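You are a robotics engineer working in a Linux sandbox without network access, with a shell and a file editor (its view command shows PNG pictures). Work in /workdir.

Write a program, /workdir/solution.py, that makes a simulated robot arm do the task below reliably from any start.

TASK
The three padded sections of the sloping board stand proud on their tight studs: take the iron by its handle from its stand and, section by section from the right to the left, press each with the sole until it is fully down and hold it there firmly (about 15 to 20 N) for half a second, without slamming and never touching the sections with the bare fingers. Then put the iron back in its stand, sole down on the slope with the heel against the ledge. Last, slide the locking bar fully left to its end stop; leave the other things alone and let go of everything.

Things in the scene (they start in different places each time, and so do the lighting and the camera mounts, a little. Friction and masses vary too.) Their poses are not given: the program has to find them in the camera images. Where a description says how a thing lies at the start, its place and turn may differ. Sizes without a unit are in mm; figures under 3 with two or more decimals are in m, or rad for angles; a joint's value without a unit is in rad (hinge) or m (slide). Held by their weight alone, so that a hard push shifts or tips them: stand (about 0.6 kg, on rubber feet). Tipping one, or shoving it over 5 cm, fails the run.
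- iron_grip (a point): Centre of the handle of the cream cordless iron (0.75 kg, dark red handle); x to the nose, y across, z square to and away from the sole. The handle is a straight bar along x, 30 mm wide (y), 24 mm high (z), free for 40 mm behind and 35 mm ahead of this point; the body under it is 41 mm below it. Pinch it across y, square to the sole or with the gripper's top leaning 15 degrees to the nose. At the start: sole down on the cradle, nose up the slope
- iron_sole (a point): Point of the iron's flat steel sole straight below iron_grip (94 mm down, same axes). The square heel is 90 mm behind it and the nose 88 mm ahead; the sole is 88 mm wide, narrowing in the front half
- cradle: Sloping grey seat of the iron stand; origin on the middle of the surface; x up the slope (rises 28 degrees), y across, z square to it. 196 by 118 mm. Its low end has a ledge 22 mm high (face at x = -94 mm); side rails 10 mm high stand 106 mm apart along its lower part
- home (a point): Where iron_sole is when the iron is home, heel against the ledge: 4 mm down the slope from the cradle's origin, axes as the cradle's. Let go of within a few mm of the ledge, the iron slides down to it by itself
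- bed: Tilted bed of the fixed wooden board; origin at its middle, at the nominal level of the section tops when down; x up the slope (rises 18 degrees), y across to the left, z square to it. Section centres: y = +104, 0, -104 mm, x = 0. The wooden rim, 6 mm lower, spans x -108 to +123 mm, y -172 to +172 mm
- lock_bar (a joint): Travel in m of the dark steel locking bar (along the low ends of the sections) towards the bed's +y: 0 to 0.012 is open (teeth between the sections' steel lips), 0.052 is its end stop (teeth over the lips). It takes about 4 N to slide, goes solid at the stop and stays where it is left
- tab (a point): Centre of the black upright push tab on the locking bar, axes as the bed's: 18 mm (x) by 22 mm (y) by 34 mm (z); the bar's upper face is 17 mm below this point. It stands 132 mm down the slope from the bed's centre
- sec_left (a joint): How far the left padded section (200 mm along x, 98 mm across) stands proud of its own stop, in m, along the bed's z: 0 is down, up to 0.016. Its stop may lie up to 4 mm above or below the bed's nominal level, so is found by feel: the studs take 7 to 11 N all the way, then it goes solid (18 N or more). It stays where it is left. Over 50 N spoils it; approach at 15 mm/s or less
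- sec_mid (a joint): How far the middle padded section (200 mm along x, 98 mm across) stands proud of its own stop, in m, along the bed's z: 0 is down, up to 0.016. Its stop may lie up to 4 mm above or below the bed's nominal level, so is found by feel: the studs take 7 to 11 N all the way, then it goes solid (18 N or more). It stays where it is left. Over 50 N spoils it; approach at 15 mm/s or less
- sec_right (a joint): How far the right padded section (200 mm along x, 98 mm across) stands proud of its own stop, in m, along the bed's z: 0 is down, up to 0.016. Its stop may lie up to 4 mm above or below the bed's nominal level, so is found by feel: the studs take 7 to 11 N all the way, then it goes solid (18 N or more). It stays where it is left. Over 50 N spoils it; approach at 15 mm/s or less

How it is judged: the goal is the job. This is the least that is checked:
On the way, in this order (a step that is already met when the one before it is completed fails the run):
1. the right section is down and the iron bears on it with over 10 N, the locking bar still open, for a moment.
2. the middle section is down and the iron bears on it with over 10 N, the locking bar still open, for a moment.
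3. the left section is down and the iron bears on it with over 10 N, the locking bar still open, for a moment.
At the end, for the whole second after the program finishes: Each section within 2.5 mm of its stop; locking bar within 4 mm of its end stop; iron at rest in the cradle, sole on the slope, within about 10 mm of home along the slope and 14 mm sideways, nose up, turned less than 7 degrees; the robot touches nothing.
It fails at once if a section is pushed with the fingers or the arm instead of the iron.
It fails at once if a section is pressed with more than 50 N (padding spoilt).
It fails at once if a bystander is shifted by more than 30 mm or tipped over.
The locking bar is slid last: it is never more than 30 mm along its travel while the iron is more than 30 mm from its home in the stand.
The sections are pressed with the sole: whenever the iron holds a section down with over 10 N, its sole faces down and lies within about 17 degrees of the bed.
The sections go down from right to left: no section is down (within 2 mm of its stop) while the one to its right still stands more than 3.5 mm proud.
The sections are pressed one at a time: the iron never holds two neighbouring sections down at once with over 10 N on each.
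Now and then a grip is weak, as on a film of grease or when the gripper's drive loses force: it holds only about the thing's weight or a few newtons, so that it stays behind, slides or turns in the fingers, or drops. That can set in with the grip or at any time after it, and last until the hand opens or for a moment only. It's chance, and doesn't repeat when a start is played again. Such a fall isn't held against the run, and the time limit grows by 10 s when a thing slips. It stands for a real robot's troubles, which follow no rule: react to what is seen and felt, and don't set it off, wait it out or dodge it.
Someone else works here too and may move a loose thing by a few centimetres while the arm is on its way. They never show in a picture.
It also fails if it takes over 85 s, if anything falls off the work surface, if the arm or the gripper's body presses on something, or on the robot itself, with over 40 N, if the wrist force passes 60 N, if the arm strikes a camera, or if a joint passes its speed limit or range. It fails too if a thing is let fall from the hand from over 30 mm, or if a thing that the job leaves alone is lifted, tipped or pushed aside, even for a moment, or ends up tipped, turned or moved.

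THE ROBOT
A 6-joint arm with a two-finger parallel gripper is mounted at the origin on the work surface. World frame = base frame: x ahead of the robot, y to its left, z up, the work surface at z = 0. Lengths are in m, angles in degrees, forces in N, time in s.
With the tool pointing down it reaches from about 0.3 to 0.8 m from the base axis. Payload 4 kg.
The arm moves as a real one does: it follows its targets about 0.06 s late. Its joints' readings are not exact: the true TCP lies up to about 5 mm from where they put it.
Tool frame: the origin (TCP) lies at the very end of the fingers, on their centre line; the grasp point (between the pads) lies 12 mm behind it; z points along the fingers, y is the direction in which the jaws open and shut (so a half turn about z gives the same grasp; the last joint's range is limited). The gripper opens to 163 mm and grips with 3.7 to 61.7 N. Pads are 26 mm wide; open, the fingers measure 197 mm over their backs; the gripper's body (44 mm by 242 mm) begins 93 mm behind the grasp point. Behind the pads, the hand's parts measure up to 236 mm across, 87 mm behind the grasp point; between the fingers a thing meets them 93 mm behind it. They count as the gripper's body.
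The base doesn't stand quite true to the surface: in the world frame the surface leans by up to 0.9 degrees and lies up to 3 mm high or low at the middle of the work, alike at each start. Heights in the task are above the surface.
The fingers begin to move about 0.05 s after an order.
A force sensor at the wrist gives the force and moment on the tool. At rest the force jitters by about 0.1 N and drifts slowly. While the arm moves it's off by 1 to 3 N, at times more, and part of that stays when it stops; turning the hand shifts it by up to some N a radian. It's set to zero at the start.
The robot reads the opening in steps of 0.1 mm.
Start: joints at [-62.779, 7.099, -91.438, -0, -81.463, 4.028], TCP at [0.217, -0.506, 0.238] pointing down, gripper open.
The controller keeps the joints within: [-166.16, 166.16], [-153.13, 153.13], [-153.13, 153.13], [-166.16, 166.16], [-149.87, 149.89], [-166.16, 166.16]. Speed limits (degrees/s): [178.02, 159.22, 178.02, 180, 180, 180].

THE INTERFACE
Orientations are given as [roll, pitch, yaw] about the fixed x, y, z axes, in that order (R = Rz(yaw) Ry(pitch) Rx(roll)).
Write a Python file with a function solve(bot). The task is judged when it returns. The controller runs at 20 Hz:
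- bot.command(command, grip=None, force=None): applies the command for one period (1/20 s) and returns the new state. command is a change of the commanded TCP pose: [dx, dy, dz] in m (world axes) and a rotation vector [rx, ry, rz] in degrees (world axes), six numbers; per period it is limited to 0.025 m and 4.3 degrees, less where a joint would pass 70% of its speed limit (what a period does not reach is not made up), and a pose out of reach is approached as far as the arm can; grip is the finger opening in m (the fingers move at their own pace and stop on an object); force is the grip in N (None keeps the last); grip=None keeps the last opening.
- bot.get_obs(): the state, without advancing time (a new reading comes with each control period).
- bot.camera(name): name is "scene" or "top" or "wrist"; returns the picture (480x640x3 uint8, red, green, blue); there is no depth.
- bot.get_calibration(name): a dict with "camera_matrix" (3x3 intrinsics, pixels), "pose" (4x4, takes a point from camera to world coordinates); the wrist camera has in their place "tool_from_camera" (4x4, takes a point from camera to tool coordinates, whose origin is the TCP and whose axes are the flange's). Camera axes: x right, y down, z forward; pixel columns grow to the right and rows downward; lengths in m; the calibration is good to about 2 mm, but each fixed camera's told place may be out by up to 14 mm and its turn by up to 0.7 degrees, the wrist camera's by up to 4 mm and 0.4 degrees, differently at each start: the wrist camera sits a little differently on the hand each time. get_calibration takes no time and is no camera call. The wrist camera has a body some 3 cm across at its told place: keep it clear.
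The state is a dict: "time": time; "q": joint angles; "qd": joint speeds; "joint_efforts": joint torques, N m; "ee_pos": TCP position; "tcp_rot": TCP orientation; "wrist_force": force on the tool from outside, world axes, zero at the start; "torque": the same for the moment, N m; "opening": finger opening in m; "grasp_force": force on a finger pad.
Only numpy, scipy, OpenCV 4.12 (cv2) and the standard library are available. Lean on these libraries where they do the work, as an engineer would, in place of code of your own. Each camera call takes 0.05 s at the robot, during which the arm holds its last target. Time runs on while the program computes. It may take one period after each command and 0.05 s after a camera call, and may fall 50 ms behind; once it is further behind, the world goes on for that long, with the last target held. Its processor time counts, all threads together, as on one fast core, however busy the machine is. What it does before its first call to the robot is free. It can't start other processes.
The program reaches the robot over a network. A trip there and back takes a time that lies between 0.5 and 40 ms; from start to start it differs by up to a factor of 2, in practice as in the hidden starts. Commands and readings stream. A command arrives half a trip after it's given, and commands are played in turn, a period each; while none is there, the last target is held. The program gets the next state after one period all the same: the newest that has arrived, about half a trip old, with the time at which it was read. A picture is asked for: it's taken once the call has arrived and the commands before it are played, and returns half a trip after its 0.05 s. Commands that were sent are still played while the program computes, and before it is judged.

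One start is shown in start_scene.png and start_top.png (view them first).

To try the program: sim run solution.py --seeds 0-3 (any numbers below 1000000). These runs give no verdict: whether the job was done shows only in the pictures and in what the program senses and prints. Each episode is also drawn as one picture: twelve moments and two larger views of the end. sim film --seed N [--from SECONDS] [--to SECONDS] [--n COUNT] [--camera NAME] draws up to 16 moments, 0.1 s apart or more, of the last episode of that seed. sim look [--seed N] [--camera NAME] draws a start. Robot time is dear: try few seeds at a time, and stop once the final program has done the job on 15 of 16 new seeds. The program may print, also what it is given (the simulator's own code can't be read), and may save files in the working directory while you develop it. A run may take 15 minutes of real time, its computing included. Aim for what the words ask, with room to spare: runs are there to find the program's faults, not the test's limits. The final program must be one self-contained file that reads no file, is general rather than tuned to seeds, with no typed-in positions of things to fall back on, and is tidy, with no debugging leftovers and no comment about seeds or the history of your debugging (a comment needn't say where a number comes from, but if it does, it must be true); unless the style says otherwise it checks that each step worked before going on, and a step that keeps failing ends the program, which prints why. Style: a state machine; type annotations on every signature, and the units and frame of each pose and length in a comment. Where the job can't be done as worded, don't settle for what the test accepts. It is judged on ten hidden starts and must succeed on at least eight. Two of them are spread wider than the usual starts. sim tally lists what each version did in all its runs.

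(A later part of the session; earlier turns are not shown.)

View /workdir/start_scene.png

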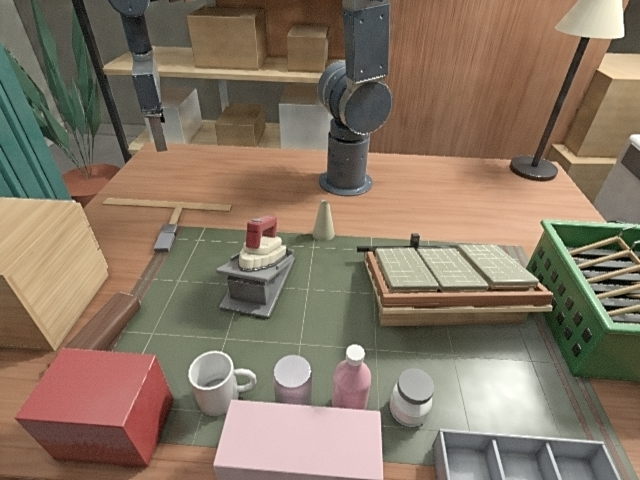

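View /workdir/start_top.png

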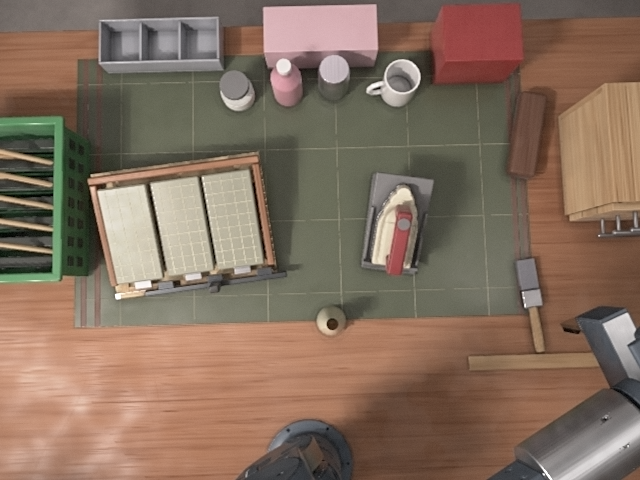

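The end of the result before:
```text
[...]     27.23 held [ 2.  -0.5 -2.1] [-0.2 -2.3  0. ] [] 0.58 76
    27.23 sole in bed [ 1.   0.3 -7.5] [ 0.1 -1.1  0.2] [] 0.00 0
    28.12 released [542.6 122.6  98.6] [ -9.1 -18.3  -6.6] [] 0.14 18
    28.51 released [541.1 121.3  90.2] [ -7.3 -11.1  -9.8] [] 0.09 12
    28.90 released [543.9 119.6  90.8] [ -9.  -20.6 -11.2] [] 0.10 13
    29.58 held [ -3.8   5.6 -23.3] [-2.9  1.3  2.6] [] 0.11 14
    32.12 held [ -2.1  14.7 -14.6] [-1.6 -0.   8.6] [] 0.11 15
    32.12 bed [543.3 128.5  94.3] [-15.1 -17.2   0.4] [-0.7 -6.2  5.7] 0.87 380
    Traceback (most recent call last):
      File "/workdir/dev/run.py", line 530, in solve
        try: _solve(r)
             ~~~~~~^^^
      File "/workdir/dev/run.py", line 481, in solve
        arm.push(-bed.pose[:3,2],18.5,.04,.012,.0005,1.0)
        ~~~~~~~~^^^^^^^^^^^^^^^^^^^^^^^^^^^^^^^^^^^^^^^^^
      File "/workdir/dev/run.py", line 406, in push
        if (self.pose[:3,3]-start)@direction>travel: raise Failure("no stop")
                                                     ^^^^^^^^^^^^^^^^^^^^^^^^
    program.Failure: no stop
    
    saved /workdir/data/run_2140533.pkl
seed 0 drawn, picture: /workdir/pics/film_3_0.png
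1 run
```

```bash
cd /workdir; cat > dev/plot.py <<'E'
import sys,pickle,cv2,numpy as np
def plot(fn,t0=0,t1=999,out='m2.png'):
    d=pickle.load(open(fn,'rb'));S=[x[3] for x in d['ticks'] if t0<=x[3]['time']<=t1];t=np.array([s['time'] for s in S])
    rows=[]
    for name,Y in [('force',[s['wrist_force'] for s in S]),('torque',[s['torque'] for s in S]),('z mm',[[s['ee_pos'][2]*1e3] for s in S]),('open mm / grasp N',[[min(s['opening']*1e3,70),s['grasp_force']] for s in S])]:
        Y=np.array(Y);im=np.full((300,1900,3),255,np.uint8);lo,hi=Y.min(),Y.max()+1e-6
        X=50+(t-t[0])/(t[-1]-t[0])*1840
        for v in np.linspace(lo,hi,7): y=int(285-(v-lo)/(hi-lo)*270);cv2.line(im,(50,y),(1890,y),(220,)*3);cv2.putText(im,f'{v:.2f}',(0,y),0,.4,(0,0,0))
        for k in range(int(t[0])+1,int(t[-1])+1): x=int(np.interp(k,t,X));cv2.line(im,(x,0),(x,290),(225,)*3);cv2.putText(im,str(k),(x,298),0,.35,(0,0,0))
        for c,y in zip([(0,0,255),(0,160,0),(255,0,0)],Y.T): cv2.polylines(im,[np.c_[X,285-(y-lo)/(hi-lo)*270].astype(np.int32)],False,c,1,cv2.LINE_AA)
        cv2.putText(im,name,(60,20),0,.6,(0,0,0));rows.append(im)
    cv2.imwrite(out,np.vstack(rows))
def pics(fn,t0=0,t1=999,out='m1.png',n=4,s=.75):
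    d=pickle.load(open(fn,'rb'));ims=[]
    for k,(nm,im,o) in enumerate(d['pics']):
        if t0<=o['time']<=t1:
            m=cv2.resize(np.ascontiguousarray(im[...,::-1]),None,fx=s,fy=s,interpolation=cv2.INTER_AREA);cv2.putText(m,f"{k} t={o['time']:.1f}",(5,20),0,.6,(0,255,255),2);ims.append(m)
    while len(ims)%n: ims.append(ims[0]*0)
    cv2.imwrite(out,np.vstack([np.hstack(ims[i:i+n]) for i in range(0,len(ims),n)]))
if __name__=='__main__':
    a=[float(x) for x in sys.argv[2:]];plot(sys.argv[1],*a);pics(sys.argv[1],*a)
E
python3 dev/plot.py data/run_2140533.pkl
```

View /workdir/m1.png

View /workdir/m2.png

View /workdir/pics/film_3_0.png

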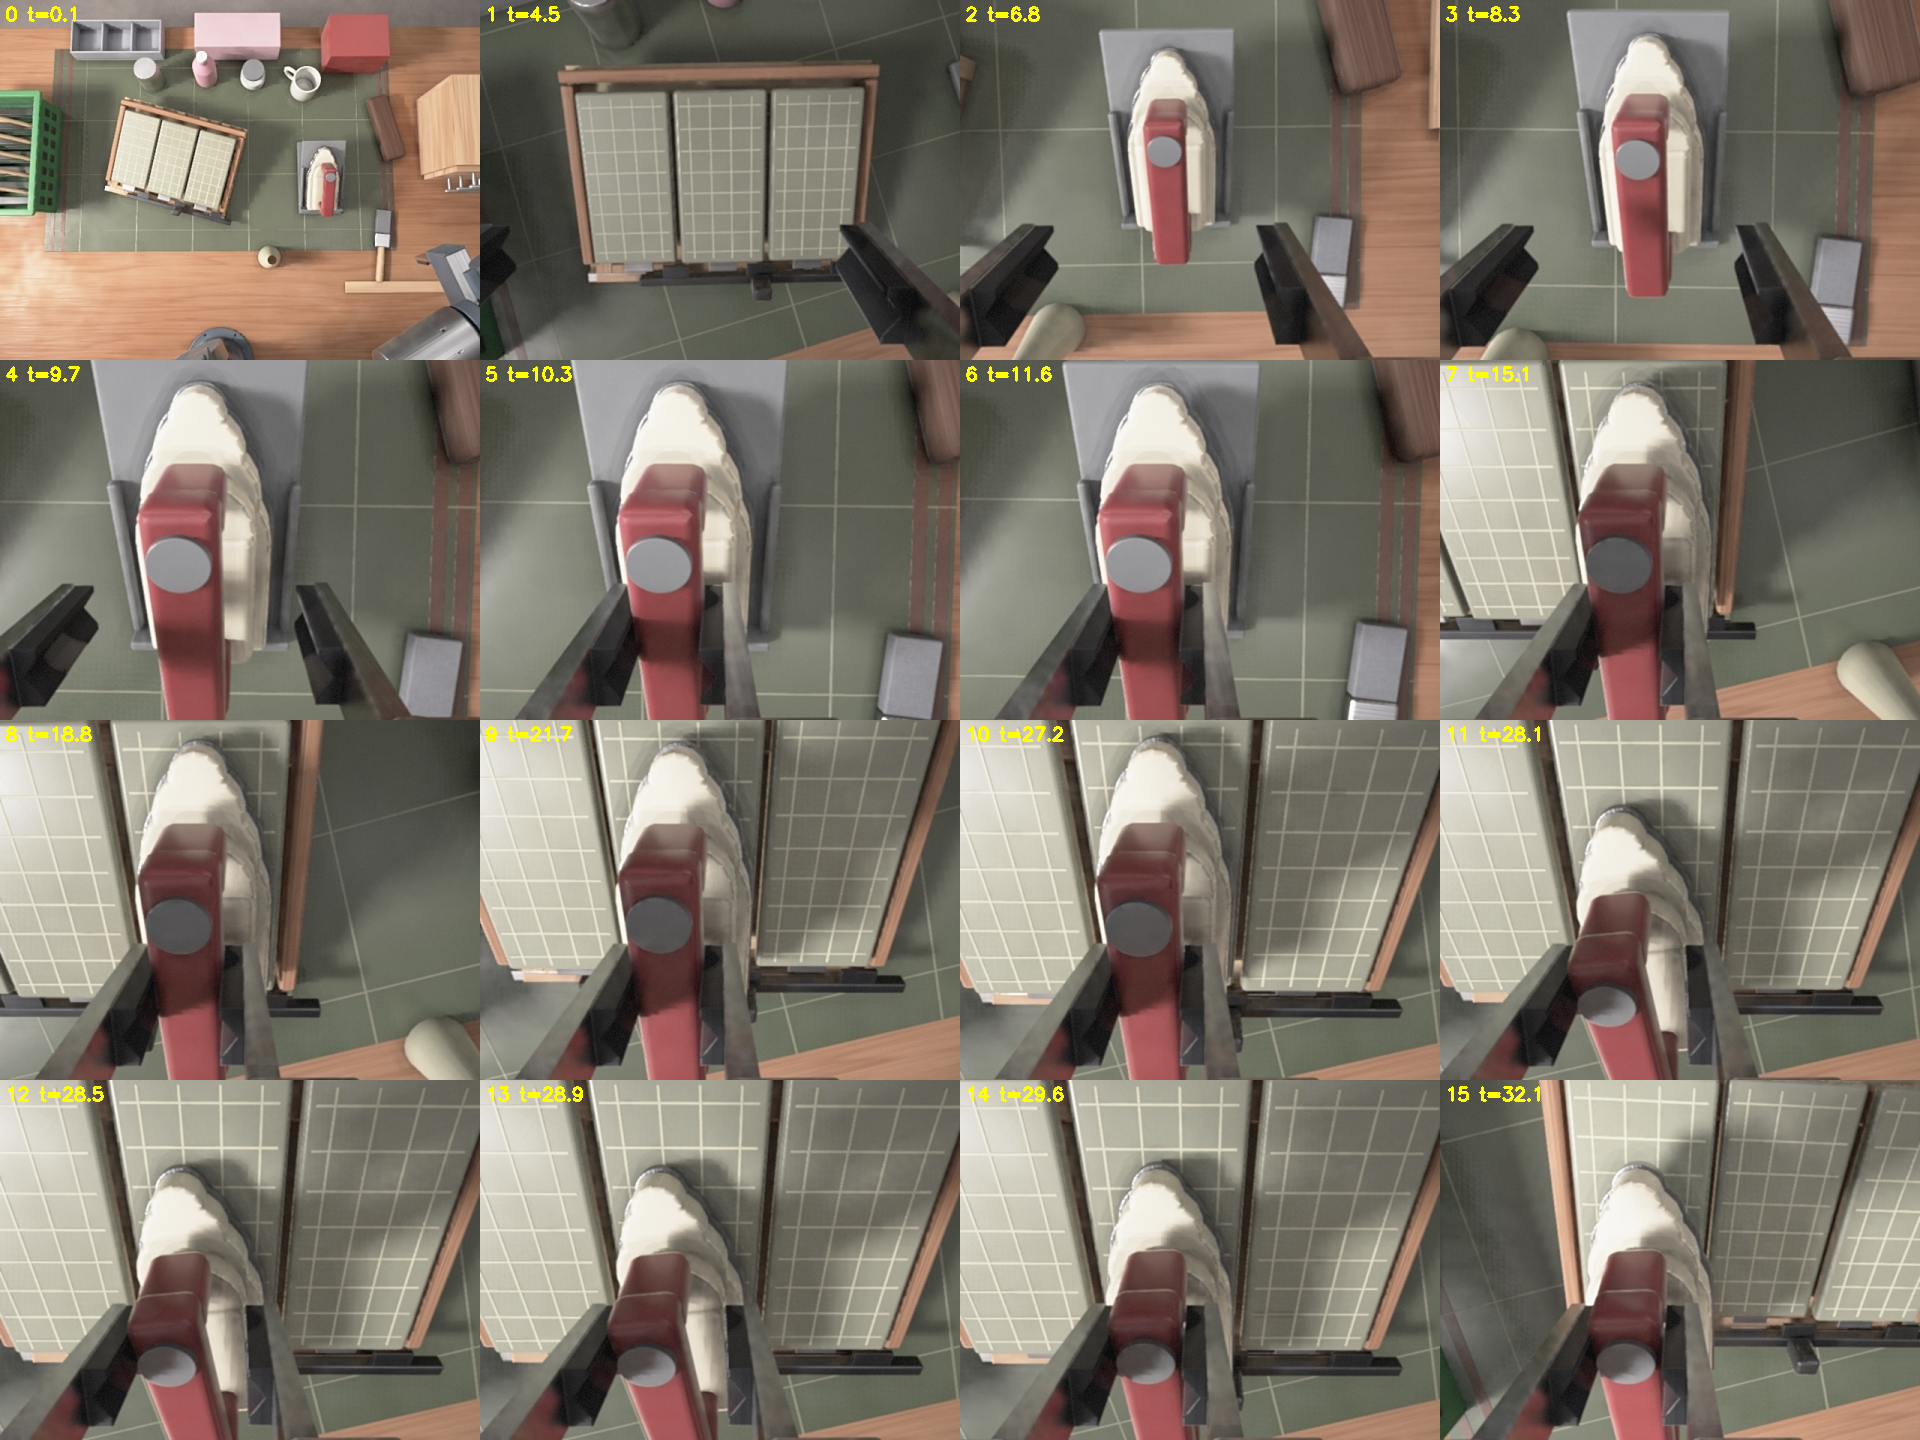

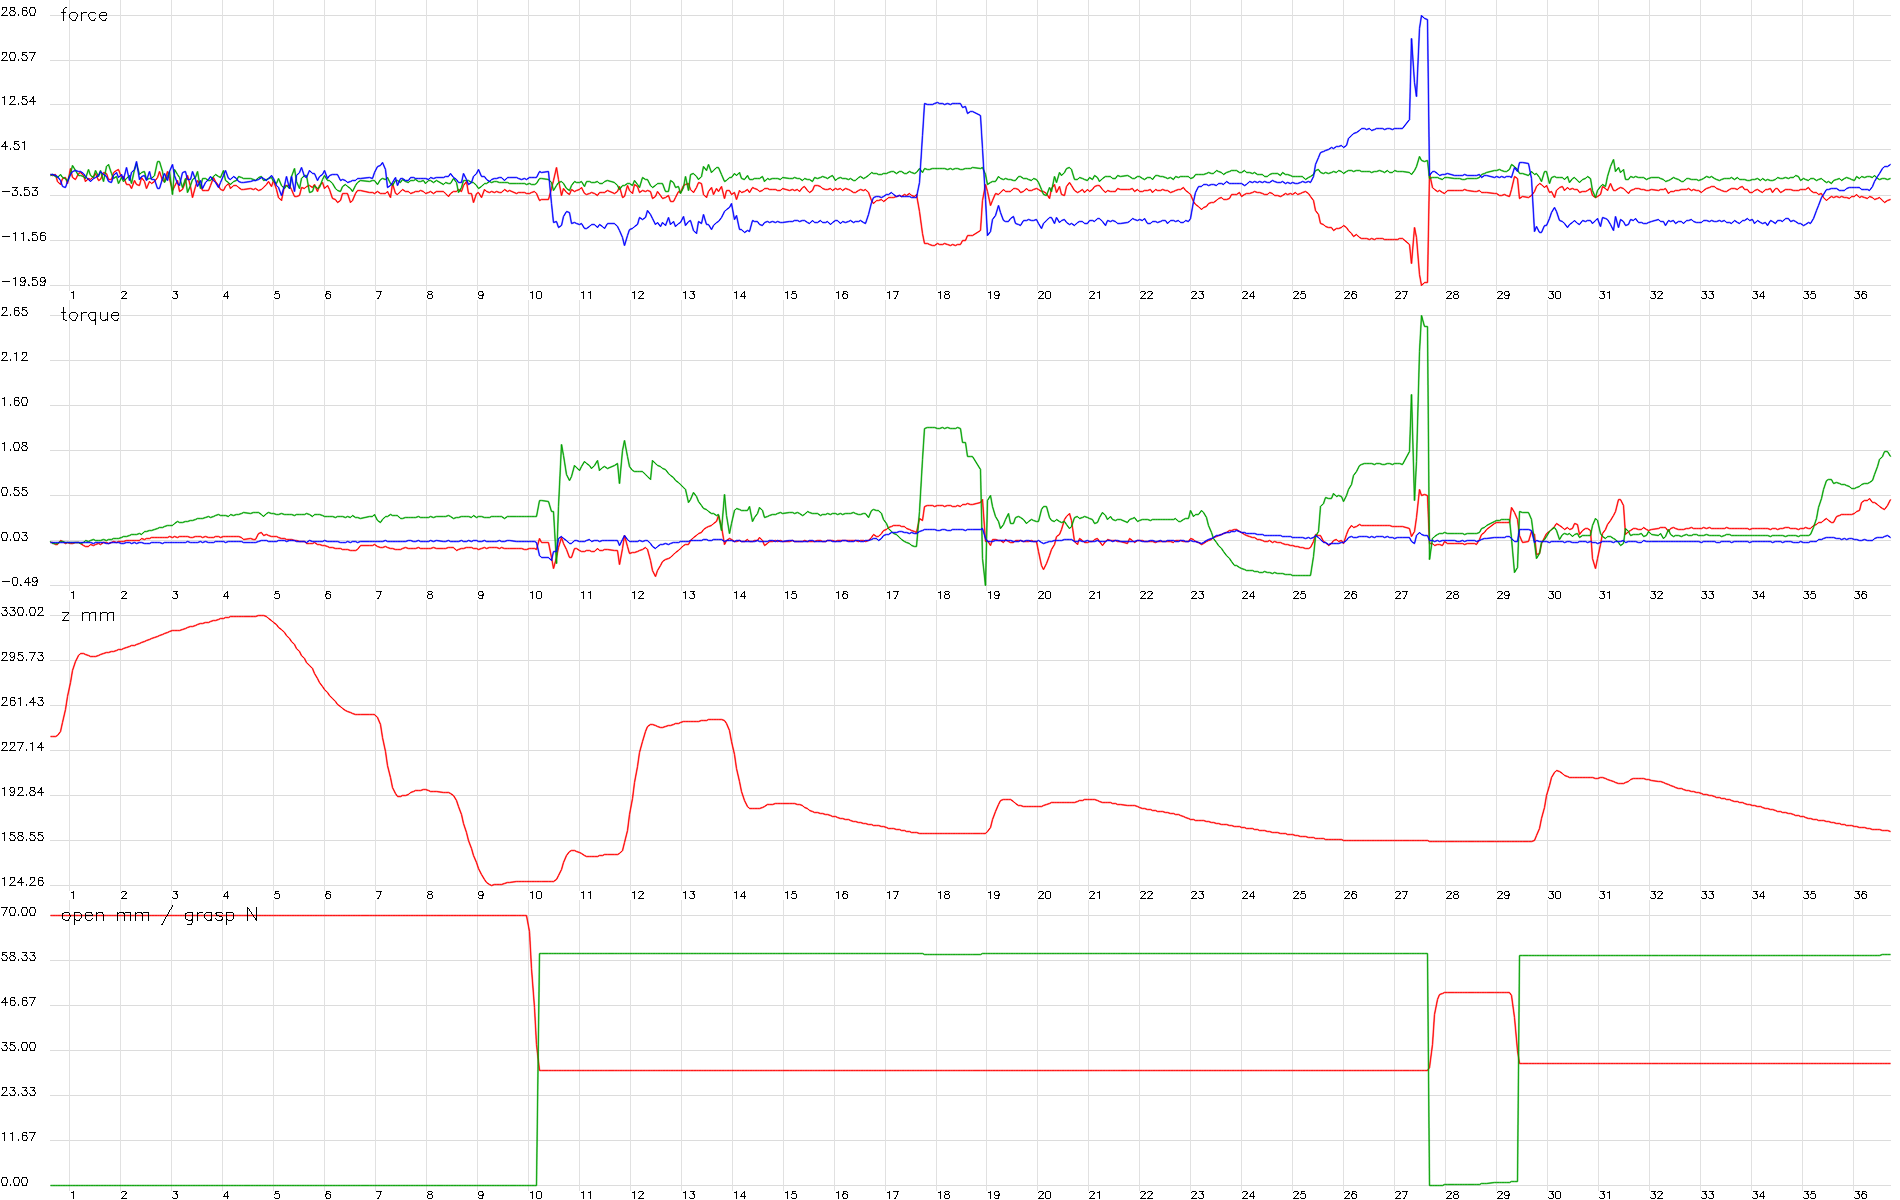

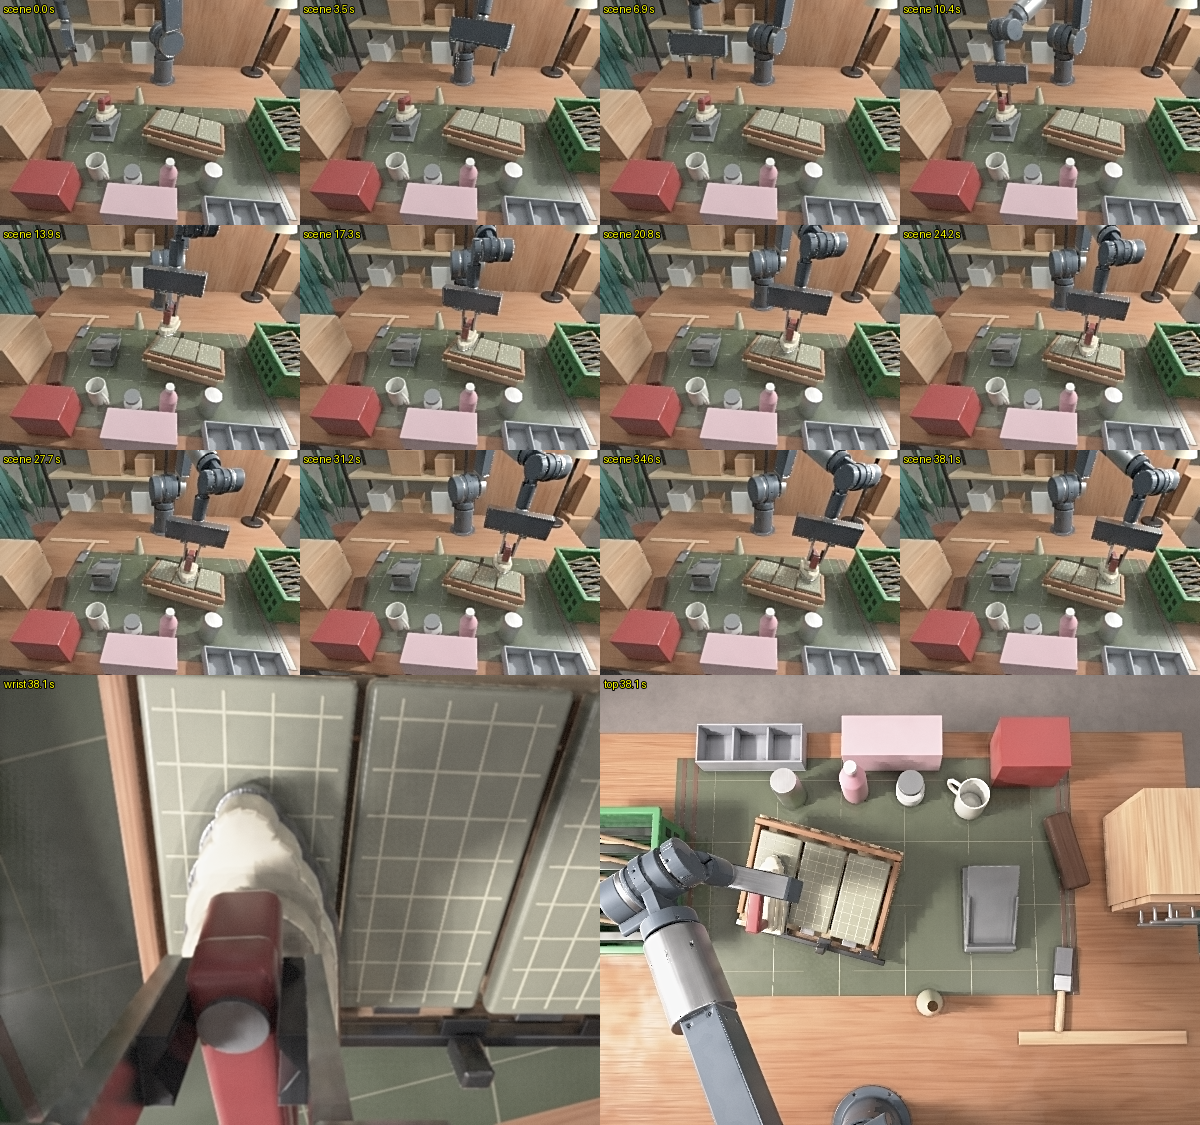

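```bash
cd /workdir; cat > dev/trace.py <<'E'
import sys,pickle,numpy as np
from scipy.spatial.transform import Rotation as Ro
np.set_printoptions(precision=2,suppress=True,linewidth=220,floatmode='fixed')
d=pickle.load(open(sys.argv[1],'rb'));T=d['ticks']
p=T[0][3]['ee_pos'].copy();R=Ro.from_euler('xyz',T[0][3]['tcp_rot'],degrees=True)
rng=[[float(y) for y in x.split('-')] for x in sys.argv[2:]]
for c,g,f,s in T:
    p=p+c[:3];R=Ro.from_rotvec(c[3:],degrees=True)*R
    if any(a<=s['time']<=b for a,b in rng):
        print(f"{s['time']:.2f}",c[:3]*1e3,'z',f"{s['ee_pos'][2]*1e3:.2f}",'err',(s['ee_pos']-p)*1e3,(Ro.from_euler('xyz',s['tcp_rot'],degrees=True)*R.inv()).as_rotvec(degrees=True),'F',s['wrist_force'],'T',s['torque'],f"qd {abs(s['qd']).max():.1f} o {s['opening']*1e3:.1f} g {s['grasp_force']:.0f}")
E
python3 dev/trace.py data/run_2140533.pkl 6.7-8.3 9.8-11 16.4-19.6 25.1-26.5
```

```text
6.71 [0.00 0.00 0.00] z 254.37 err [-0.11 -1.04  0.66] [-0.09 -0.11 -0.05] F [-2.75 -0.92 -0.50] T [-0.03  0.28  0.02] qd 0.5 o 99.9 g 0
6.89 [ 0.12  0.01 -1.68] z 254.29 err [-0.36 -0.67  2.26] [-0.06 -0.07 -0.07] F [-3.03 -1.16 -0.34] T [-0.03  0.30  0.02] qd 0.2 o 99.9 g 0
6.94 [ 0.32  0.02 -4.56] z 254.29 err [-0.60 -0.56  6.81] [-0.14 -0.04 -0.14] F [-3.12 -0.99 -0.54] T [-0.04  0.31  0.02] qd 1.6 o 99.9 g 0
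6.99 [ 0.47  0.02 -6.72] z 254.14 err [-0.42 -0.41 13.39] [-0.27 -0.08 -0.17] F [-3.30 -0.97  0.43] T [-0.02  0.33  0.02] qd 5.9 o 99.9 g 0
7.04 [ 0.58  0.03 -8.16] z 252.14 err [ 1.18 -0.86 19.55] [-0.51 -0.33 -0.18] F [-2.85 -1.68  1.59] T [-0.05  0.26  0.02] qd 14.8 o 99.9 g 0
7.09 [ 0.63  0.03 -8.88] z 246.35 err [ 2.21 -1.13 22.64] [-0.65 -0.49 -0.20] F [-3.26 -0.74  1.80] T [-0.06  0.24  0.01] qd 17.4 o 99.9 g 0
7.14 [ 0.63  0.03 -8.88] z 236.99 err [ 1.87 -0.83 22.16] [-0.61 -0.41 -0.22] F [-3.18 -0.50  2.31] T [-0.05  0.27  0.02] qd 18.3 o 99.9 g 0
7.19 [ 0.58  0.03 -8.16] z 225.93 err [ 0.82 -0.22 19.27] [-0.46 -0.21 -0.22] F [-3.23 -0.69  0.98] T [-0.05  0.31  0.02] qd 18.3 o 99.9 g 0
7.24 [ 0.47  0.02 -6.72] z 215.17 err [-0.08  0.32 15.23] [-0.29 -0.03 -0.19] F [-2.82 -0.42 -2.23] T [-0.06  0.31  0.02] qd 17.4 o 99.9 g 0
7.29 [ 0.32  0.02 -4.56] z 205.81 err [-0.55  0.63 10.43] [-0.14  0.07 -0.14] F [-3.93 -1.46 -1.90] T [-0.06  0.32  0.02] qd 15.3 o 99.9 g 0
7.34 [ 0.12  0.01 -1.68] z 198.45 err [-0.68  0.72  4.75] [ 0.02  0.13 -0.06] F [-1.43 -1.88 -1.24] T [-0.07  0.32  0.02] qd 11.1 o 99.9 g 0
7.39 [0.00 0.00 0.00] z 193.66 err [-0.78  0.71 -0.05] [ 0.15  0.17 -0.00] F [-3.33 -0.87 -0.32] T [-0.07  0.31  0.02] qd 5.4 o 99.9 g 0
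7.44 [0.00 0.00 0.00] z 191.86 err [-0.83  0.57 -1.85] [0.20 0.20 0.01] F [-3.36 -0.93 -1.90] T [-0.07  0.32  0.01] qd 1.0 o 99.9 g 0
7.49 [0.00 0.00 0.00] z 191.92 err [-0.71  0.38 -1.78] [0.18 0.17 0.02] F [-2.85 -1.37 -0.59] T [-0.08  0.29  0.01] qd 0.4 o 99.9 g 0
7.54 [ 0.13 -0.31  0.62] z 192.14 err [-0.78  0.65 -2.19] [0.22 0.21 0.04] F [-2.62 -0.78 -0.59] T [-0.07  0.28  0.02] qd 0.6 o 99.9 g 0
7.59 [ 0.25 -0.58  1.15] z 192.58 err [-0.89  1.13 -2.90] [0.29 0.29 0.07] F [-2.81 -1.20 -0.87] T [-0.06  0.29  0.02] qd 1.2 o 99.9 g 0
7.64 [ 0.13 -0.31  0.62] z 193.40 err [-0.79  1.14 -2.69] [0.28 0.26 0.07] F [-2.99 -1.25 -0.98] T [-0.06  0.30  0.02] qd 2.2 o 99.9 g 0
7.69 [0.00 0.00 0.00] z 194.61 err [-0.49  0.69 -1.49] [0.19 0.12 0.04] F [-3.25 -0.87 -0.37] T [-0.07  0.30  0.02] qd 2.6 o 99.9 g 0
7.74 [0.00 0.00 0.00] z 195.73 err [-0.29  0.33 -0.37] [ 0.11 -0.00  0.02] F [-3.15 -0.90 -0.44] T [-0.06  0.30  0.01] qd 2.0 o 99.9 g 0
7.79 [0.00 0.00 0.00] z 196.36 err [-0.23  0.18  0.26] [ 0.07 -0.06  0.01] F [-2.84 -0.85 -0.55] T [-0.07  0.29  0.02] qd 0.8 o 99.9 g 0
7.84 [0.00 0.00 0.00] z 196.53 err [-0.20  0.14  0.43] [ 0.06 -0.07  0.00] F [-2.82 -1.12 -0.57] T [-0.06  0.30  0.02] qd 0.2 o 99.9 g 0
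7.89 [-0.26  0.12 -1.11] z 196.64 err [ 0.13 -0.05  1.65] [-0.00 -0.21 -0.01] F [-2.68 -1.04 -0.51] T [-0.07  0.30  0.02] qd 0.4 o 99.9 g 0
7.94 [-0.26  0.12 -1.11] z 196.82 err [ 0.52 -0.26  2.94] [-0.07 -0.34 -0.02] F [-2.97 -0.96 -0.50] T [-0.07  0.30  0.01] qd 0.4 o 99.9 g 0
7.99 [0.00 0.00 0.00] z 196.85 err [ 0.63 -0.34  2.96] [-0.07 -0.35 -0.02] F [-3.25 -1.47 -0.52] T [-0.07  0.30  0.02] qd 0.9 o 99.9 g 0
8.04 [0.00 0.00 0.00] z 196.42 err [ 0.66 -0.35  2.53] [-0.05 -0.31 -0.02] F [-3.08 -1.00 -0.74] T [-0.06  0.30  0.02] qd 1.5 o 99.9 g 0
8.09 [0.00 0.00 0.00] z 195.89 err [ 0.62 -0.33  2.01] [-0.02 -0.26 -0.02] F [-2.98 -0.86 -0.42] T [-0.07  0.30  0.03] qd 1.2 o 99.9 g 0
8.14 [0.00 0.00 0.00] z 195.47 err [ 0.55 -0.28  1.59] [ 0.01 -0.22 -0.02] F [-3.18 -1.28 -0.51] T [-0.06  0.30  0.02] qd 0.7 o 99.9 g 0
8.19 [0.00 0.00 0.00] z 195.21 err [ 0.50 -0.26  1.32] [ 0.02 -0.20 -0.02] F [-2.92 -0.96 -0.40] T [-0.07  0.30  0.02] qd 0.4 o 99.9 g 0
9.82 [0.00 0.00 0.00] z 126.65 err [ 0.32 -0.25  0.77] [ 0.00 -0.09  0.03] F [-3.04 -1.41 -0.67] T [-0.07  0.30  0.02] qd 0.0 o 99.2 g 0
9.87 [0.00 0.00 0.00] z 126.64 err [ 0.32 -0.25  0.77] [ 0.00 -0.09  0.03] F [-3.16 -1.51 -0.71] T [-0.07  0.30  0.01] qd 0.1 o 93.4 g 0
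9.92 [0.00 0.00 0.00] z 126.65 err [ 0.33 -0.24  0.77] [ 0.00 -0.09  0.03] F [-3.13 -1.44 -0.56] T [-0.08  0.31  0.01] qd 0.1 o 84.8 g 0
9.97 [0.00 0.00 0.00] z 126.65 err [ 0.33 -0.24  0.77] [ 0.00 -0.09  0.03] F [-3.29 -1.58 -0.76] T [-0.08  0.30  0.02] qd 0.0 o 75.5 g 0
10.02 [0.00 0.00 0.00] z 126.64 err [ 0.33 -0.23  0.77] [ 0.00 -0.09  0.03] F [-3.32 -1.54 -0.40] T [-0.07  0.30  0.01] qd 0.0 o 65.8 g 0
10.07 [0.00 0.00 0.00] z 126.65 err [ 0.33 -0.24  0.77] [ 0.00 -0.09  0.03] F [-3.11 -1.66 -0.41] T [-0.07  0.31  0.02] qd 0.0 o 56.0 g 0
10.12 [0.00 0.00 0.00] z 126.65 err [ 0.33 -0.23  0.77] [ 0.00 -0.09  0.03] F [-2.89 -1.61 -0.45] T [-0.07  0.30  0.02] qd 0.0 o 46.1 g 0
10.17 [0.00 0.00 0.00] z 126.65 err [ 0.34 -0.23  0.77] [ 0.01 -0.09  0.03] F [-3.33 -1.47 -0.44] T [-0.08  0.31  0.01] qd 0.1 o 36.3 g 0
10.22 [0.00 0.00 0.00] z 126.65 err [ 0.35 -0.20  0.77] [ 0.01 -0.09  0.02] F [-4.52 -0.54  0.68] T [ 0.05  0.49 -0.15] qd 0.1 o 29.6 g 60
10.27 [0.00 0.00 0.00] z 126.65 err [ 0.35 -0.19  0.77] [ 0.01 -0.09  0.02] F [-4.31 -0.60  0.54] T [-0.00  0.49 -0.17] qd 0.0 o 29.6 g 60
10.40 [-0.14 -0.02  1.18] z 126.65 err [ 0.49 -0.18 -0.41] [ 0.01 -0.09  0.02] F [-4.34 -0.77  0.63] T [-0.00  0.49 -0.17] qd 0.1 o 29.6 g 60
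10.45 [-0.37 -0.05  3.05] z 126.68 err [ 0.85 -0.12 -3.44] [ 0.01 -0.10  0.02] F [-2.36 -1.35 -5.08] T [-0.17  0.36 -0.20] qd 0.4 o 29.6 g 60
10.50 [-0.51 -0.06  4.18] z 127.15 err [ 1.21  0.07 -7.14] [ 0.01 -0.10  0.03] F [-0.87 -2.68 -8.43] T [-0.30  0.37 -0.10] qd 4.0 o 29.6 g 60
10.55 [-0.55 -0.07  4.55] z 128.56 err [  0.66   1.09 -10.28] [0.12 0.02 0.08] F [ 1.46 -1.87 -8.24] T [-0.18 -0.24 -0.10] qd 9.4 o 29.6 g 60
10.60 [-0.51 -0.06  4.18] z 131.52 err [ -0.30   2.46 -11.49] [0.27 0.17 0.12] F [-0.82 -1.38 -9.33] T [-0.06  0.42  0.05] qd 13.5 o 29.6 g 60
10.65 [-0.37 -0.05  3.05] z 136.14 err [-0.95  3.32 -9.93] [0.38 0.24 0.13] F [-3.53 -1.08 -8.96] T [0.06 1.14 0.07] qd 12.6 o 29.6 g 60
10.70 [-0.14 -0.02  1.18] z 141.66 err [-0.51  2.96 -5.60] [0.33 0.08 0.11] F [-2.42 -1.50 -7.28] T [-0.01  1.01  0.05] qd 7.4 o 29.6 g 60
10.75 [0.00 0.00 0.00] z 146.68 err [ 0.59  1.72 -0.57] [ 0.16 -0.17  0.07] F [-3.12 -2.39 -6.41] T [-0.08  0.80  0.03] qd 5.0 o 29.6 g 60
10.80 [0.00 0.00 0.00] z 149.80 err [1.50 0.41 2.55] [-0.02 -0.36  0.05] F [-3.43 -2.72 -6.72] T [-0.17  0.73 -0.00] qd 2.3 o 29.6 g 60
10.85 [0.00 0.00 0.00] z 150.55 err [ 1.74 -0.18  3.29] [-0.08 -0.40  0.03] F [-2.61 -1.88 -8.55] T [-0.17  0.77 -0.00] qd 0.4 o 29.6 g 60
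10.90 [-0.36 -0.00 -0.65] z 150.46 err [ 1.79 -0.23  3.85] [-0.09 -0.44  0.03] F [-2.82 -1.15 -8.48] T [-0.06  0.90  0.03] qd 0.8 o 29.6 g 60
10.95 [-0.67 -0.01 -1.21] z 150.14 err [ 2.18 -0.32  4.75] [-0.13 -0.53  0.03] F [-2.66 -1.28 -8.68] T [-0.07  0.88  0.03] qd 1.0 o 29.6 g 60
11.00 [-0.36 -0.00 -0.65] z 149.38 err [ 2.16 -0.51  4.64] [-0.14 -0.52  0.02] F [-2.51 -1.29 -8.84] T [-0.09  0.84  0.02] qd 2.3 o 29.6 g 60
16.43 [ 0.14 -0.03 -0.44] z 172.57 err [-0.05  0.24  1.61] [-0.04 -0.09  0.09] F [-3.05 -0.86 -8.21] T [0.02 0.34 0.03] qd 1.0 o 29.6 g 60
16.48 [ 0.13 -0.03 -0.44] z 172.13 err [-0.06  0.30  1.60] [-0.04 -0.09  0.10] F [-2.65 -0.39 -8.34] T [0.02 0.33 0.02] qd 1.2 o 29.6 g 60
16.52 [ 0.14 -0.03 -0.44] z 171.69 err [-0.05  0.28  1.61] [-0.04 -0.09  0.10] F [-2.60 -0.15 -8.15] T [0.03 0.33 0.01] qd 1.1 o 29.6 g 60
16.57 [ 0.13 -0.03 -0.44] z 171.25 err [-0.04  0.17  1.60] [-0.04 -0.09  0.08] F [-2.72 -0.51 -8.42] T [0.03 0.33 0.01] qd 1.1 o 29.6 g 60
16.62 [ 0.14 -0.03 -0.44] z 170.81 err [-0.03  0.03  1.61] [-0.04 -0.09  0.07] F [-2.58 -0.40 -8.54] T [0.02 0.33 0.03] qd 1.0 o 29.6 g 60
16.68 [ 0.14 -0.03 -0.45] z 170.38 err [-0.04 -0.11  1.63] [-0.04 -0.09  0.05] F [-3.14 -0.08 -7.08] T [0.02 0.29 0.03] qd 0.9 o 29.6 g 60
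16.73 [ 0.13 -0.03 -0.41] z 170.04 err [-0.00 -0.21  1.70] [-0.04 -0.09  0.04] F [-4.56  0.51 -4.89] T [0.07 0.38 0.04] qd 0.7 o 29.6 g 60
16.77 [ 0.11 -0.03 -0.35] z 169.77 err [ 0.10 -0.27  1.78] [-0.04 -0.10  0.04] F [-5.07  0.32 -3.90] T [0.09 0.39 0.05] qd 0.9 o 29.6 g 60
16.82 [ 0.10 -0.02 -0.32] z 169.51 err [ 0.22 -0.31  1.84] [-0.03 -0.12  0.03] F [-4.57  0.27 -3.77] T [0.07 0.37 0.04] qd 1.0 o 29.6 g 60
16.88 [ 0.10 -0.02 -0.32] z 169.23 err [ 0.32 -0.35  1.89] [-0.03 -0.13  0.02] F [-4.53  0.14 -3.75] T [0.08 0.37 0.03] qd 0.9 o 29.6 g 60
16.93 [ 0.10 -0.02 -0.32] z 168.88 err [ 0.34 -0.38  1.86] [-0.03 -0.14  0.02] F [-4.30  0.08 -3.99] T [0.11 0.34 0.05] qd 0.9 o 29.6 g 60
16.98 [ 0.10 -0.02 -0.33] z 168.47 err [ 0.32 -0.40  1.77] [-0.03 -0.13  0.02] F [-4.64  0.22 -3.79] T [0.14 0.27 0.08] qd 1.0 o 29.6 g 60
17.02 [ 0.10 -0.02 -0.32] z 168.06 err [ 0.32 -0.42  1.70] [-0.03 -0.14  0.02] F [-4.36  0.30 -3.38] T [0.16 0.22 0.09] qd 0.9 o 29.6 g 60
17.07 [ 0.10 -0.02 -0.32] z 167.68 err [ 0.32 -0.43  1.63] [-0.03 -0.14  0.02] F [-3.93  0.49 -3.44] T [0.18 0.16 0.10] qd 0.8 o 29.6 g 60
17.12 [ 0.10 -0.02 -0.32] z 167.33 err [ 0.32 -0.43  1.60] [-0.03 -0.13  0.02] F [-4.00  0.64 -3.04] T [0.19 0.13 0.11] qd 0.7 o 29.6 g 60
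17.18 [ 0.10 -0.02 -0.31] z 166.99 err [ 0.31 -0.45  1.57] [-0.03 -0.13  0.02] F [-3.92  0.72 -3.46] T [0.20 0.11 0.12] qd 0.9 o 29.6 g 60
17.23 [ 0.10 -0.02 -0.32] z 166.66 err [ 0.31 -0.45  1.56] [-0.03 -0.13  0.02] F [-3.71  0.40 -3.73] T [0.20 0.09 0.12] qd 0.8 o 29.6 g 60
17.27 [ 0.10 -0.02 -0.33] z 166.32 err [ 0.29 -0.46  1.55] [-0.03 -0.13  0.02] F [-3.57  0.58 -3.64] T [0.20 0.07 0.13] qd 0.7 o 29.6 g 60
17.32 [ 0.10 -0.02 -0.33] z 165.99 err [ 0.29 -0.46  1.55] [-0.03 -0.13  0.01] F [-3.88  0.61 -3.84] T [0.19 0.04 0.13] qd 0.8 o 29.6 g 60
17.38 [ 0.10 -0.02 -0.33] z 165.65 err [ 0.26 -0.47  1.54] [-0.03 -0.12  0.01] F [-3.52  0.27 -3.87] T [0.18 0.02 0.12] qd 0.8 o 29.6 g 60
17.43 [ 0.10 -0.02 -0.33] z 165.31 err [ 0.25 -0.49  1.53] [-0.04 -0.12  0.01] F [-3.69  0.37 -3.84] T [0.16 0.00 0.12] qd 0.7 o 29.6 g 60
17.48 [ 0.10 -0.02 -0.33] z 164.97 err [ 0.23 -0.50  1.52] [-0.03 -0.12  0.01] F [-3.29  0.61 -3.88] T [ 0.15 -0.01  0.11] qd 0.7 o 29.6 g 60
17.52 [ 0.10 -0.02 -0.33] z 164.63 err [ 0.22 -0.51  1.51] [-0.04 -0.12  0.01] F [-3.54  0.52 -3.95] T [ 0.14 -0.03  0.12] qd 0.7 o 29.6 g 60
17.57 [ 0.10 -0.02 -0.33] z 164.28 err [ 0.20 -0.52  1.50] [-0.04 -0.11  0.00] F [-3.72  0.35 -3.98] T [ 0.13 -0.04  0.11] qd 0.7 o 29.6 g 60
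17.62 [ 0.10 -0.02 -0.33] z 163.94 err [ 0.19 -0.53  1.50] [-0.04 -0.11  0.00] F [-3.39  0.42 -4.02] T [ 0.11 -0.04  0.10] qd 0.8 o 29.6 g 60
17.68 [ 0.10 -0.02 -0.34] z 163.60 err [ 0.08 -0.54  1.49] [-0.04 -0.09  0.01] F [-6.48  1.13 -1.29] T [0.28 0.36 0.13] qd 0.6 o 29.6 g 60
17.73 [ 0.08 -0.02 -0.25] z 163.43 err [-0.06 -0.55  1.57] [-0.04 -0.07  0.01] F [-10.48   0.44   7.09] T [0.26 0.97 0.15] qd 0.3 o 29.6 g 60
17.77 [ 0.01 -0.00 -0.04] z 163.39 err [-0.07 -0.57  1.57] [-0.05 -0.06  0.01] F [-12.22   1.15  12.73] T [0.42 1.33 0.15] qd 0.1 o 29.6 g 60
17.82 [-0.03  0.01  0.11] z 163.39 err [-0.04 -0.57  1.46] [-0.05 -0.06  0.02] F [-12.22   0.99  12.71] T [0.43 1.34 0.15] qd 0.1 o 29.6 g 60
17.88 [-0.03  0.01  0.11] z 163.39 err [-0.00 -0.59  1.36] [-0.05 -0.06  0.02] F [-12.40   1.10  12.63] T [0.43 1.34 0.15] qd 0.1 o 29.6 g 60
17.93 [-0.03  0.01  0.11] z 163.39 err [ 0.03 -0.59  1.25] [-0.05 -0.06  0.02] F [-12.45   1.20  12.70] T [0.43 1.34 0.15] qd 0.1 o 29.6 g 60
17.98 [-0.03  0.01  0.11] z 163.39 err [ 0.06 -0.60  1.14] [-0.05 -0.06  0.02] F [-12.49   1.27  12.83] T [0.42 1.34 0.15] qd 0.1 o 29.6 g 60
18.02 [-0.03  0.01  0.11] z 163.39 err [ 0.10 -0.61  1.04] [-0.05 -0.06  0.02] F [-12.24   1.17  12.96] T [0.43 1.33 0.14] qd 0.1 o 29.6 g 60
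18.07 [-0.03  0.01  0.11] z 163.39 err [ 0.13 -0.62  0.93] [-0.05 -0.06  0.02] F [-12.31   1.12  12.83] T [0.43 1.33 0.15] qd 0.0 o 29.6 g 60
18.12 [-0.03  0.01  0.11] z 163.39 err [ 0.16 -0.62  0.81] [-0.05 -0.06  0.02] F [-12.41   1.23  12.80] T [0.43 1.34 0.15] qd 0.1 o 29.6 g 60
18.18 [-0.03  0.01  0.11] z 163.39 err [ 0.20 -0.63  0.70] [-0.05 -0.06  0.02] F [-12.21   1.19  12.64] T [0.43 1.33 0.15] qd 0.0 o 29.6 g 60
18.23 [-0.03  0.01  0.10] z 163.39 err [ 0.23 -0.64  0.60] [-0.05 -0.06  0.02] F [-12.40   0.95  12.78] T [0.43 1.34 0.15] qd 0.1 o 29.6 g 60
18.27 [-0.03  0.01  0.11] z 163.39 err [ 0.26 -0.64  0.49] [-0.05 -0.06  0.02] F [-12.52   1.17  12.64] T [0.43 1.33 0.15] qd 0.1 o 29.6 g 60
18.32 [-0.03  0.01  0.11] z 163.39 err [ 0.29 -0.66  0.38] [-0.05 -0.06  0.02] F [-12.37   1.05  12.74] T [0.43 1.33 0.15] qd 0.1 o 29.6 g 60
18.38 [-0.03  0.01  0.11] z 163.40 err [ 0.33 -0.67  0.28] [-0.05 -0.06  0.02] F [-12.53   1.28  12.80] T [0.42 1.33 0.15] qd 0.1 o 29.6 g 60
18.43 [-0.03  0.01  0.11] z 163.39 err [ 0.36 -0.67  0.17] [-0.05 -0.06  0.02] F [-12.38   1.19  12.89] T [0.43 1.34 0.15] qd 0.1 o 29.6 g 60
18.48 [-0.03  0.01  0.11] z 163.39 err [ 0.40 -0.68  0.06] [-0.05 -0.06  0.02] F [-12.33   1.09  12.76] T [0.43 1.33 0.15] qd 0.1 o 29.6 g 60
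18.52 [-0.03  0.01  0.11] z 163.39 err [ 0.42 -0.69 -0.05] [-0.05 -0.06  0.02] F [-11.57   1.11  12.15] T [0.44 1.16 0.15] qd 0.0 o 29.6 g 60
18.57 [-0.03  0.01  0.09] z 163.39 err [ 0.44 -0.70 -0.14] [-0.05 -0.06  0.02] F [-11.59   1.12  12.22] T [0.45 1.16 0.14] qd 0.1 o 29.6 g 60
18.62 [-0.03  0.01  0.09] z 163.39 err [ 0.46 -0.70 -0.23] [-0.05 -0.06  0.02] F [-10.80   1.17  11.02] T [0.45 1.01 0.15] qd 0.0 o 29.6 g 60
18.68 [-0.02  0.00  0.06] z 163.39 err [ 0.48 -0.71 -0.29] [-0.05 -0.06  0.02] F [-10.69   1.19  11.38] T [0.44 1.00 0.15] qd 0.1 o 29.6 g 60
18.73 [-0.02  0.00  0.07] z 163.39 err [ 0.50 -0.72 -0.35] [-0.05 -0.06  0.02] F [-10.83   1.30  11.33] T [0.45 1.00 0.15] qd 0.0 o 29.6 g 60
18.87 [-0.37  0.06  1.26] z 163.39 err [ 0.86 -0.78 -1.62] [-0.05 -0.12 -0.00] F [-9.83  1.22 10.72] T [0.46 0.85 0.15] qd 0.1 o 29.6 g 60
18.92 [-0.96  0.16  3.25] z 163.39 err [ 1.77 -0.95 -4.87] [-0.06 -0.28 -0.05] F [-4.59  1.41  4.75] T [ 0.50 -0.18  0.17] qd 0.1 o 29.6 g 60
18.97 [-1.31  0.22  4.45] z 163.51 err [ 2.12 -1.33 -9.19] [-0.10 -0.37 -0.11] F [-1.67  0.21 -4.38] T [ 0.02 -0.49  0.05] qd 8.3 o 29.6 g 60
19.02 [-1.43  0.24  4.85] z 164.84 err [  0.41  -2.06 -12.71] [-0.19 -0.12 -0.14] F [ -2.86  -1.63 -10.81] T [0.02 0.49 0.02] qd 18.4 o 29.6 g 60
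19.07 [-1.31  0.22  4.45] z 168.30 err [ -1.40  -2.42 -13.70] [-0.23  0.17 -0.16] F [ -5.40  -1.24 -10.13] T [-0.03  0.55  0.01] qd 17.9 o 29.6 g 60
19.12 [-0.96  0.16  3.25] z 173.81 err [ -1.36  -2.27 -11.44] [-0.19  0.17 -0.16] F [-4.44 -1.14 -7.87] T [0.04 0.42 0.02] qd 15.0 o 29.6 g 60
19.17 [-0.37  0.06  1.26] z 180.20 err [-0.41 -1.93 -6.31] [-0.13  0.03 -0.13] F [-3.23 -1.19 -7.11] T [0.04 0.31 0.02] qd 11.8 o 29.6 g 60
19.22 [0.00 0.00 0.00] z 185.68 err [ 0.71 -1.56 -0.84] [-0.07 -0.15 -0.10] F [-3.51 -0.24 -5.32] T [0.03 0.25 0.02] qd 6.6 o 29.6 g 60
19.27 [0.00 0.00 0.00] z 188.82 err [ 1.78 -1.30  2.30] [-0.03 -0.34 -0.09] F [-3.06 -0.51 -6.68] T [0.03 0.17 0.03] qd 2.4 o 29.6 g 60
19.32 [0.00 0.00 0.00] z 189.41 err [ 2.01 -1.20  2.89] [-0.01 -0.40 -0.09] F [-2.61 -0.76 -8.15] T [-0.00  0.21  0.02] qd 0.3 o 29.6 g 60
19.37 [-0.39  0.12 -0.84] z 189.38 err [ 2.16 -1.25  3.70] [ 0.02 -0.44 -0.12] F [-2.88 -0.64 -8.30] T [0.03 0.27 0.02] qd 0.7 o 29.6 g 60
19.42 [-0.73  0.23 -1.56] z 189.36 err [ 2.79 -1.47  5.24] [ 0.04 -0.59 -0.17] F [-2.98 -0.74 -8.33] T [0.01 0.34 0.02] qd 0.2 o 29.6 g 60
19.47 [-0.39  0.12 -0.84] z 189.11 err [ 3.10 -1.59  5.84] [ 0.05 -0.66 -0.19] F [-2.88 -0.78 -7.77] T [0.01 0.22 0.02] qd 1.1 o 29.6 g 60
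19.52 [0.00 0.00 0.00] z 188.02 err [ 2.54 -1.53  4.75] [ 0.03 -0.53 -0.16] F [-2.30 -0.87 -7.40] T [0.00 0.23 0.01] qd 1.9 o 29.6 g 60
19.57 [0.00 0.00 0.00] z 186.47 err [ 1.66 -1.36  3.19] [ 0.01 -0.35 -0.13] F [-2.41 -0.86 -8.54] T [0.03 0.30 0.02] qd 1.8 o 29.6 g 60
25.10 [ 0.09 -0.02 -0.29] z 161.81 err [ 0.08 -0.46  1.33] [-0.02 -0.09 -0.00] F [-3.38 -0.14 -1.39] T [-0.04 -0.38  0.06] qd 0.5 o 29.6 g 60
25.15 [ 0.09 -0.02 -0.29] z 161.53 err [ 0.08 -0.45  1.33] [-0.02 -0.09 -0.00] F [-3.26 -0.29 -1.35] T [-0.05 -0.38  0.06] qd 0.6 o 29.6 g 60
25.20 [ 0.09 -0.02 -0.29] z 161.23 err [ 0.08 -0.46  1.33] [-0.02 -0.09 -0.00] F [-3.07 -0.19 -1.20] T [-0.06 -0.38  0.06] qd 0.6 o 29.6 g 60
25.25 [ 0.09 -0.02 -0.29] z 160.94 err [ 0.08 -0.46  1.32] [-0.02 -0.09 -0.00] F [-2.88 -0.67 -1.24] T [-0.06 -0.38  0.05] qd 0.6 o 29.6 g 60
25.30 [ 0.09 -0.02 -0.29] z 160.66 err [ 0.07 -0.46  1.32] [-0.02 -0.09 -0.00] F [-3.20 -0.34 -1.16] T [-0.06 -0.38  0.06] qd 0.6 o 29.6 g 60
25.35 [ 0.09 -0.02 -0.28] z 160.37 err [ 0.08 -0.46  1.32] [-0.02 -0.09 -0.00] F [-3.73 -0.24 -1.22] T [-0.06 -0.39  0.05] qd 0.6 o 29.6 g 60
25.40 [ 0.09 -0.02 -0.28] z 160.09 err [ 0.06 -0.46  1.32] [-0.02 -0.09 -0.00] F [-4.49  0.21 -0.22] T [ 0.02 -0.16  0.06] qd 0.5 o 29.6 g 60
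25.45 [ 0.08 -0.02 -0.25] z 159.84 err [-0.11 -0.45  1.32] [-0.03 -0.06  0.01] F [-6.30  0.82  1.89] T [0.10 0.07 0.09] qd 0.4 o 29.6 g 60
25.50 [ 0.06 -0.01 -0.19] z 159.66 err [-0.25 -0.39  1.33] [-0.02 -0.04  0.00] F [-6.98  1.01  3.19] T [0.09 0.13 0.06] qd 0.3 o 29.6 g 60
25.55 [ 0.05 -0.01 -0.16] z 159.50 err [-0.35 -0.37  1.33] [-0.03 -0.02  0.00] F [-8.61  0.56  4.01] T [0.08 0.42 0.04] qd 0.3 o 29.6 g 60
25.60 [ 0.04 -0.01 -0.13] z 159.37 err [-0.43 -0.35  1.33] [-0.03 -0.01  0.00] F [-8.86  0.37  4.26] T [0.01 0.46 0.01] qd 0.2 o 29.6 g 60
25.65 [ 0.04 -0.01 -0.12] z 159.26 err [-0.46 -0.35  1.34] [-0.03 -0.00 -0.00] F [-9.15  0.57  4.43] T [0.01 0.52 0.00] qd 0.3 o 29.6 g 60
25.70 [ 0.03 -0.01 -0.11] z 159.17 err [-0.42 -0.31  1.36] [-0.03 -0.01 -0.00] F [-9.35  0.27  4.63] T [-0.04  0.52 -0.02] qd 0.3 o 29.6 g 60
25.75 [ 0.03 -0.01 -0.11] z 159.04 err [-0.43 -0.30  1.35] [-0.03 -0.01 -0.00] F [-9.37  0.51  4.92] T [-0.01  0.52 -0.01] qd 0.3 o 29.6 g 60
25.80 [ 0.03 -0.01 -0.10] z 158.90 err [-0.48 -0.29  1.31] [-0.03 -0.00  0.00] F [-9.88  0.61  4.82] T [ 0.03  0.57 -0.01] qd 0.2 o 29.6 g 60
25.85 [ 0.03 -0.01 -0.10] z 158.78 err [-0.52 -0.29  1.28] [-0.03  0.00  0.01] F [-9.43  0.58  5.15] T [ 0.03  0.54 -0.00] qd 0.2 o 29.6 g 60
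25.90 [ 0.03 -0.01 -0.10] z 158.68 err [-0.53 -0.27  1.28] [-0.03  0.00  0.01] F [-9.52  0.82  5.18] T [ 0.02  0.55 -0.01] qd 0.3 o 29.6 g 60
25.95 [ 0.03 -0.01 -0.09] z 158.59 err [-0.53 -0.26  1.28] [-0.03  0.00  0.01] F [-9.30  0.68  5.36] T [ 0.02  0.54 -0.00] qd 0.2 o 29.6 g 60
26.00 [ 0.03 -0.01 -0.09] z 158.51 err [-0.55 -0.25  1.29] [-0.03  0.00  0.01] F [-9.00  0.33  5.00] T [-0.01  0.48 -0.00] qd 0.1 o 29.6 g 60
26.05 [ 0.03 -0.01 -0.10] z 158.44 err [-0.54 -0.28  1.33] [-0.03  0.00  0.01] F [-9.34  0.65  5.23] T [0.10 0.55 0.02] qd 0.2 o 29.6 g 60
26.10 [ 0.03 -0.01 -0.09] z 158.39 err [-0.50 -0.30  1.37] [-0.03 -0.00  0.02] F [-9.88  0.85  6.50] T [0.16 0.62 0.06] qd 0.3 o 29.6 g 60
26.15 [ 0.02 -0.00 -0.06] z 158.33 err [-0.51 -0.31  1.37] [-0.03  0.00  0.02] F [-10.36   0.83   7.06] T [0.20 0.68 0.07] qd 0.1 o 29.6 g 60
26.20 [ 0.01 -0.00 -0.05] z 158.30 err [-0.52 -0.33  1.39] [-0.03  0.00  0.02] F [-10.91   0.66   7.47] T [0.18 0.78 0.07] qd 0.1 o 29.6 g 60
26.25 [ 0.01 -0.00 -0.03] z 158.26 err [-0.54 -0.35  1.38] [-0.03  0.01  0.01] F [-10.65   0.76   7.67] T [0.18 0.83 0.06] qd 0.1 o 29.6 g 60
26.30 [ 0.01 -0.00 -0.03] z 158.24 err [-0.56 -0.35  1.39] [-0.03  0.01  0.01] F [-11.17   0.83   7.98] T [0.21 0.90 0.07] qd 0.1 o 29.6 g 60
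26.35 [ 0.01 -0.00 -0.02] z 158.24 err [-0.57 -0.35  1.40] [-0.03  0.01  0.01] F [-11.22   0.71   8.32] T [0.20 0.91 0.07] qd 0.1 o 29.6 g 60
26.40 [ 0.00 -0.00 -0.01] z 158.24 err [-0.57 -0.35  1.42] [-0.03  0.01  0.01] F [-11.36   0.75   8.37] T [0.20 0.92 0.07] qd 0.0 o 29.6 g 60
26.45 [ 0.00 -0.00 -0.01] z 158.24 err [-0.57 -0.35  1.43] [-0.03  0.01  0.01] F [-11.35   0.71   8.21] T [0.20 0.92 0.07] qd 0.0 o 29.6 g 60
26.50 [ 0.00 -0.00 -0.01] z 158.24 err [-0.57 -0.35  1.44] [-0.03  0.01  0.01] F [-11.39   0.74   8.42] T [0.20 0.92 0.06] qd 0.0 o 29.6 g 60
```

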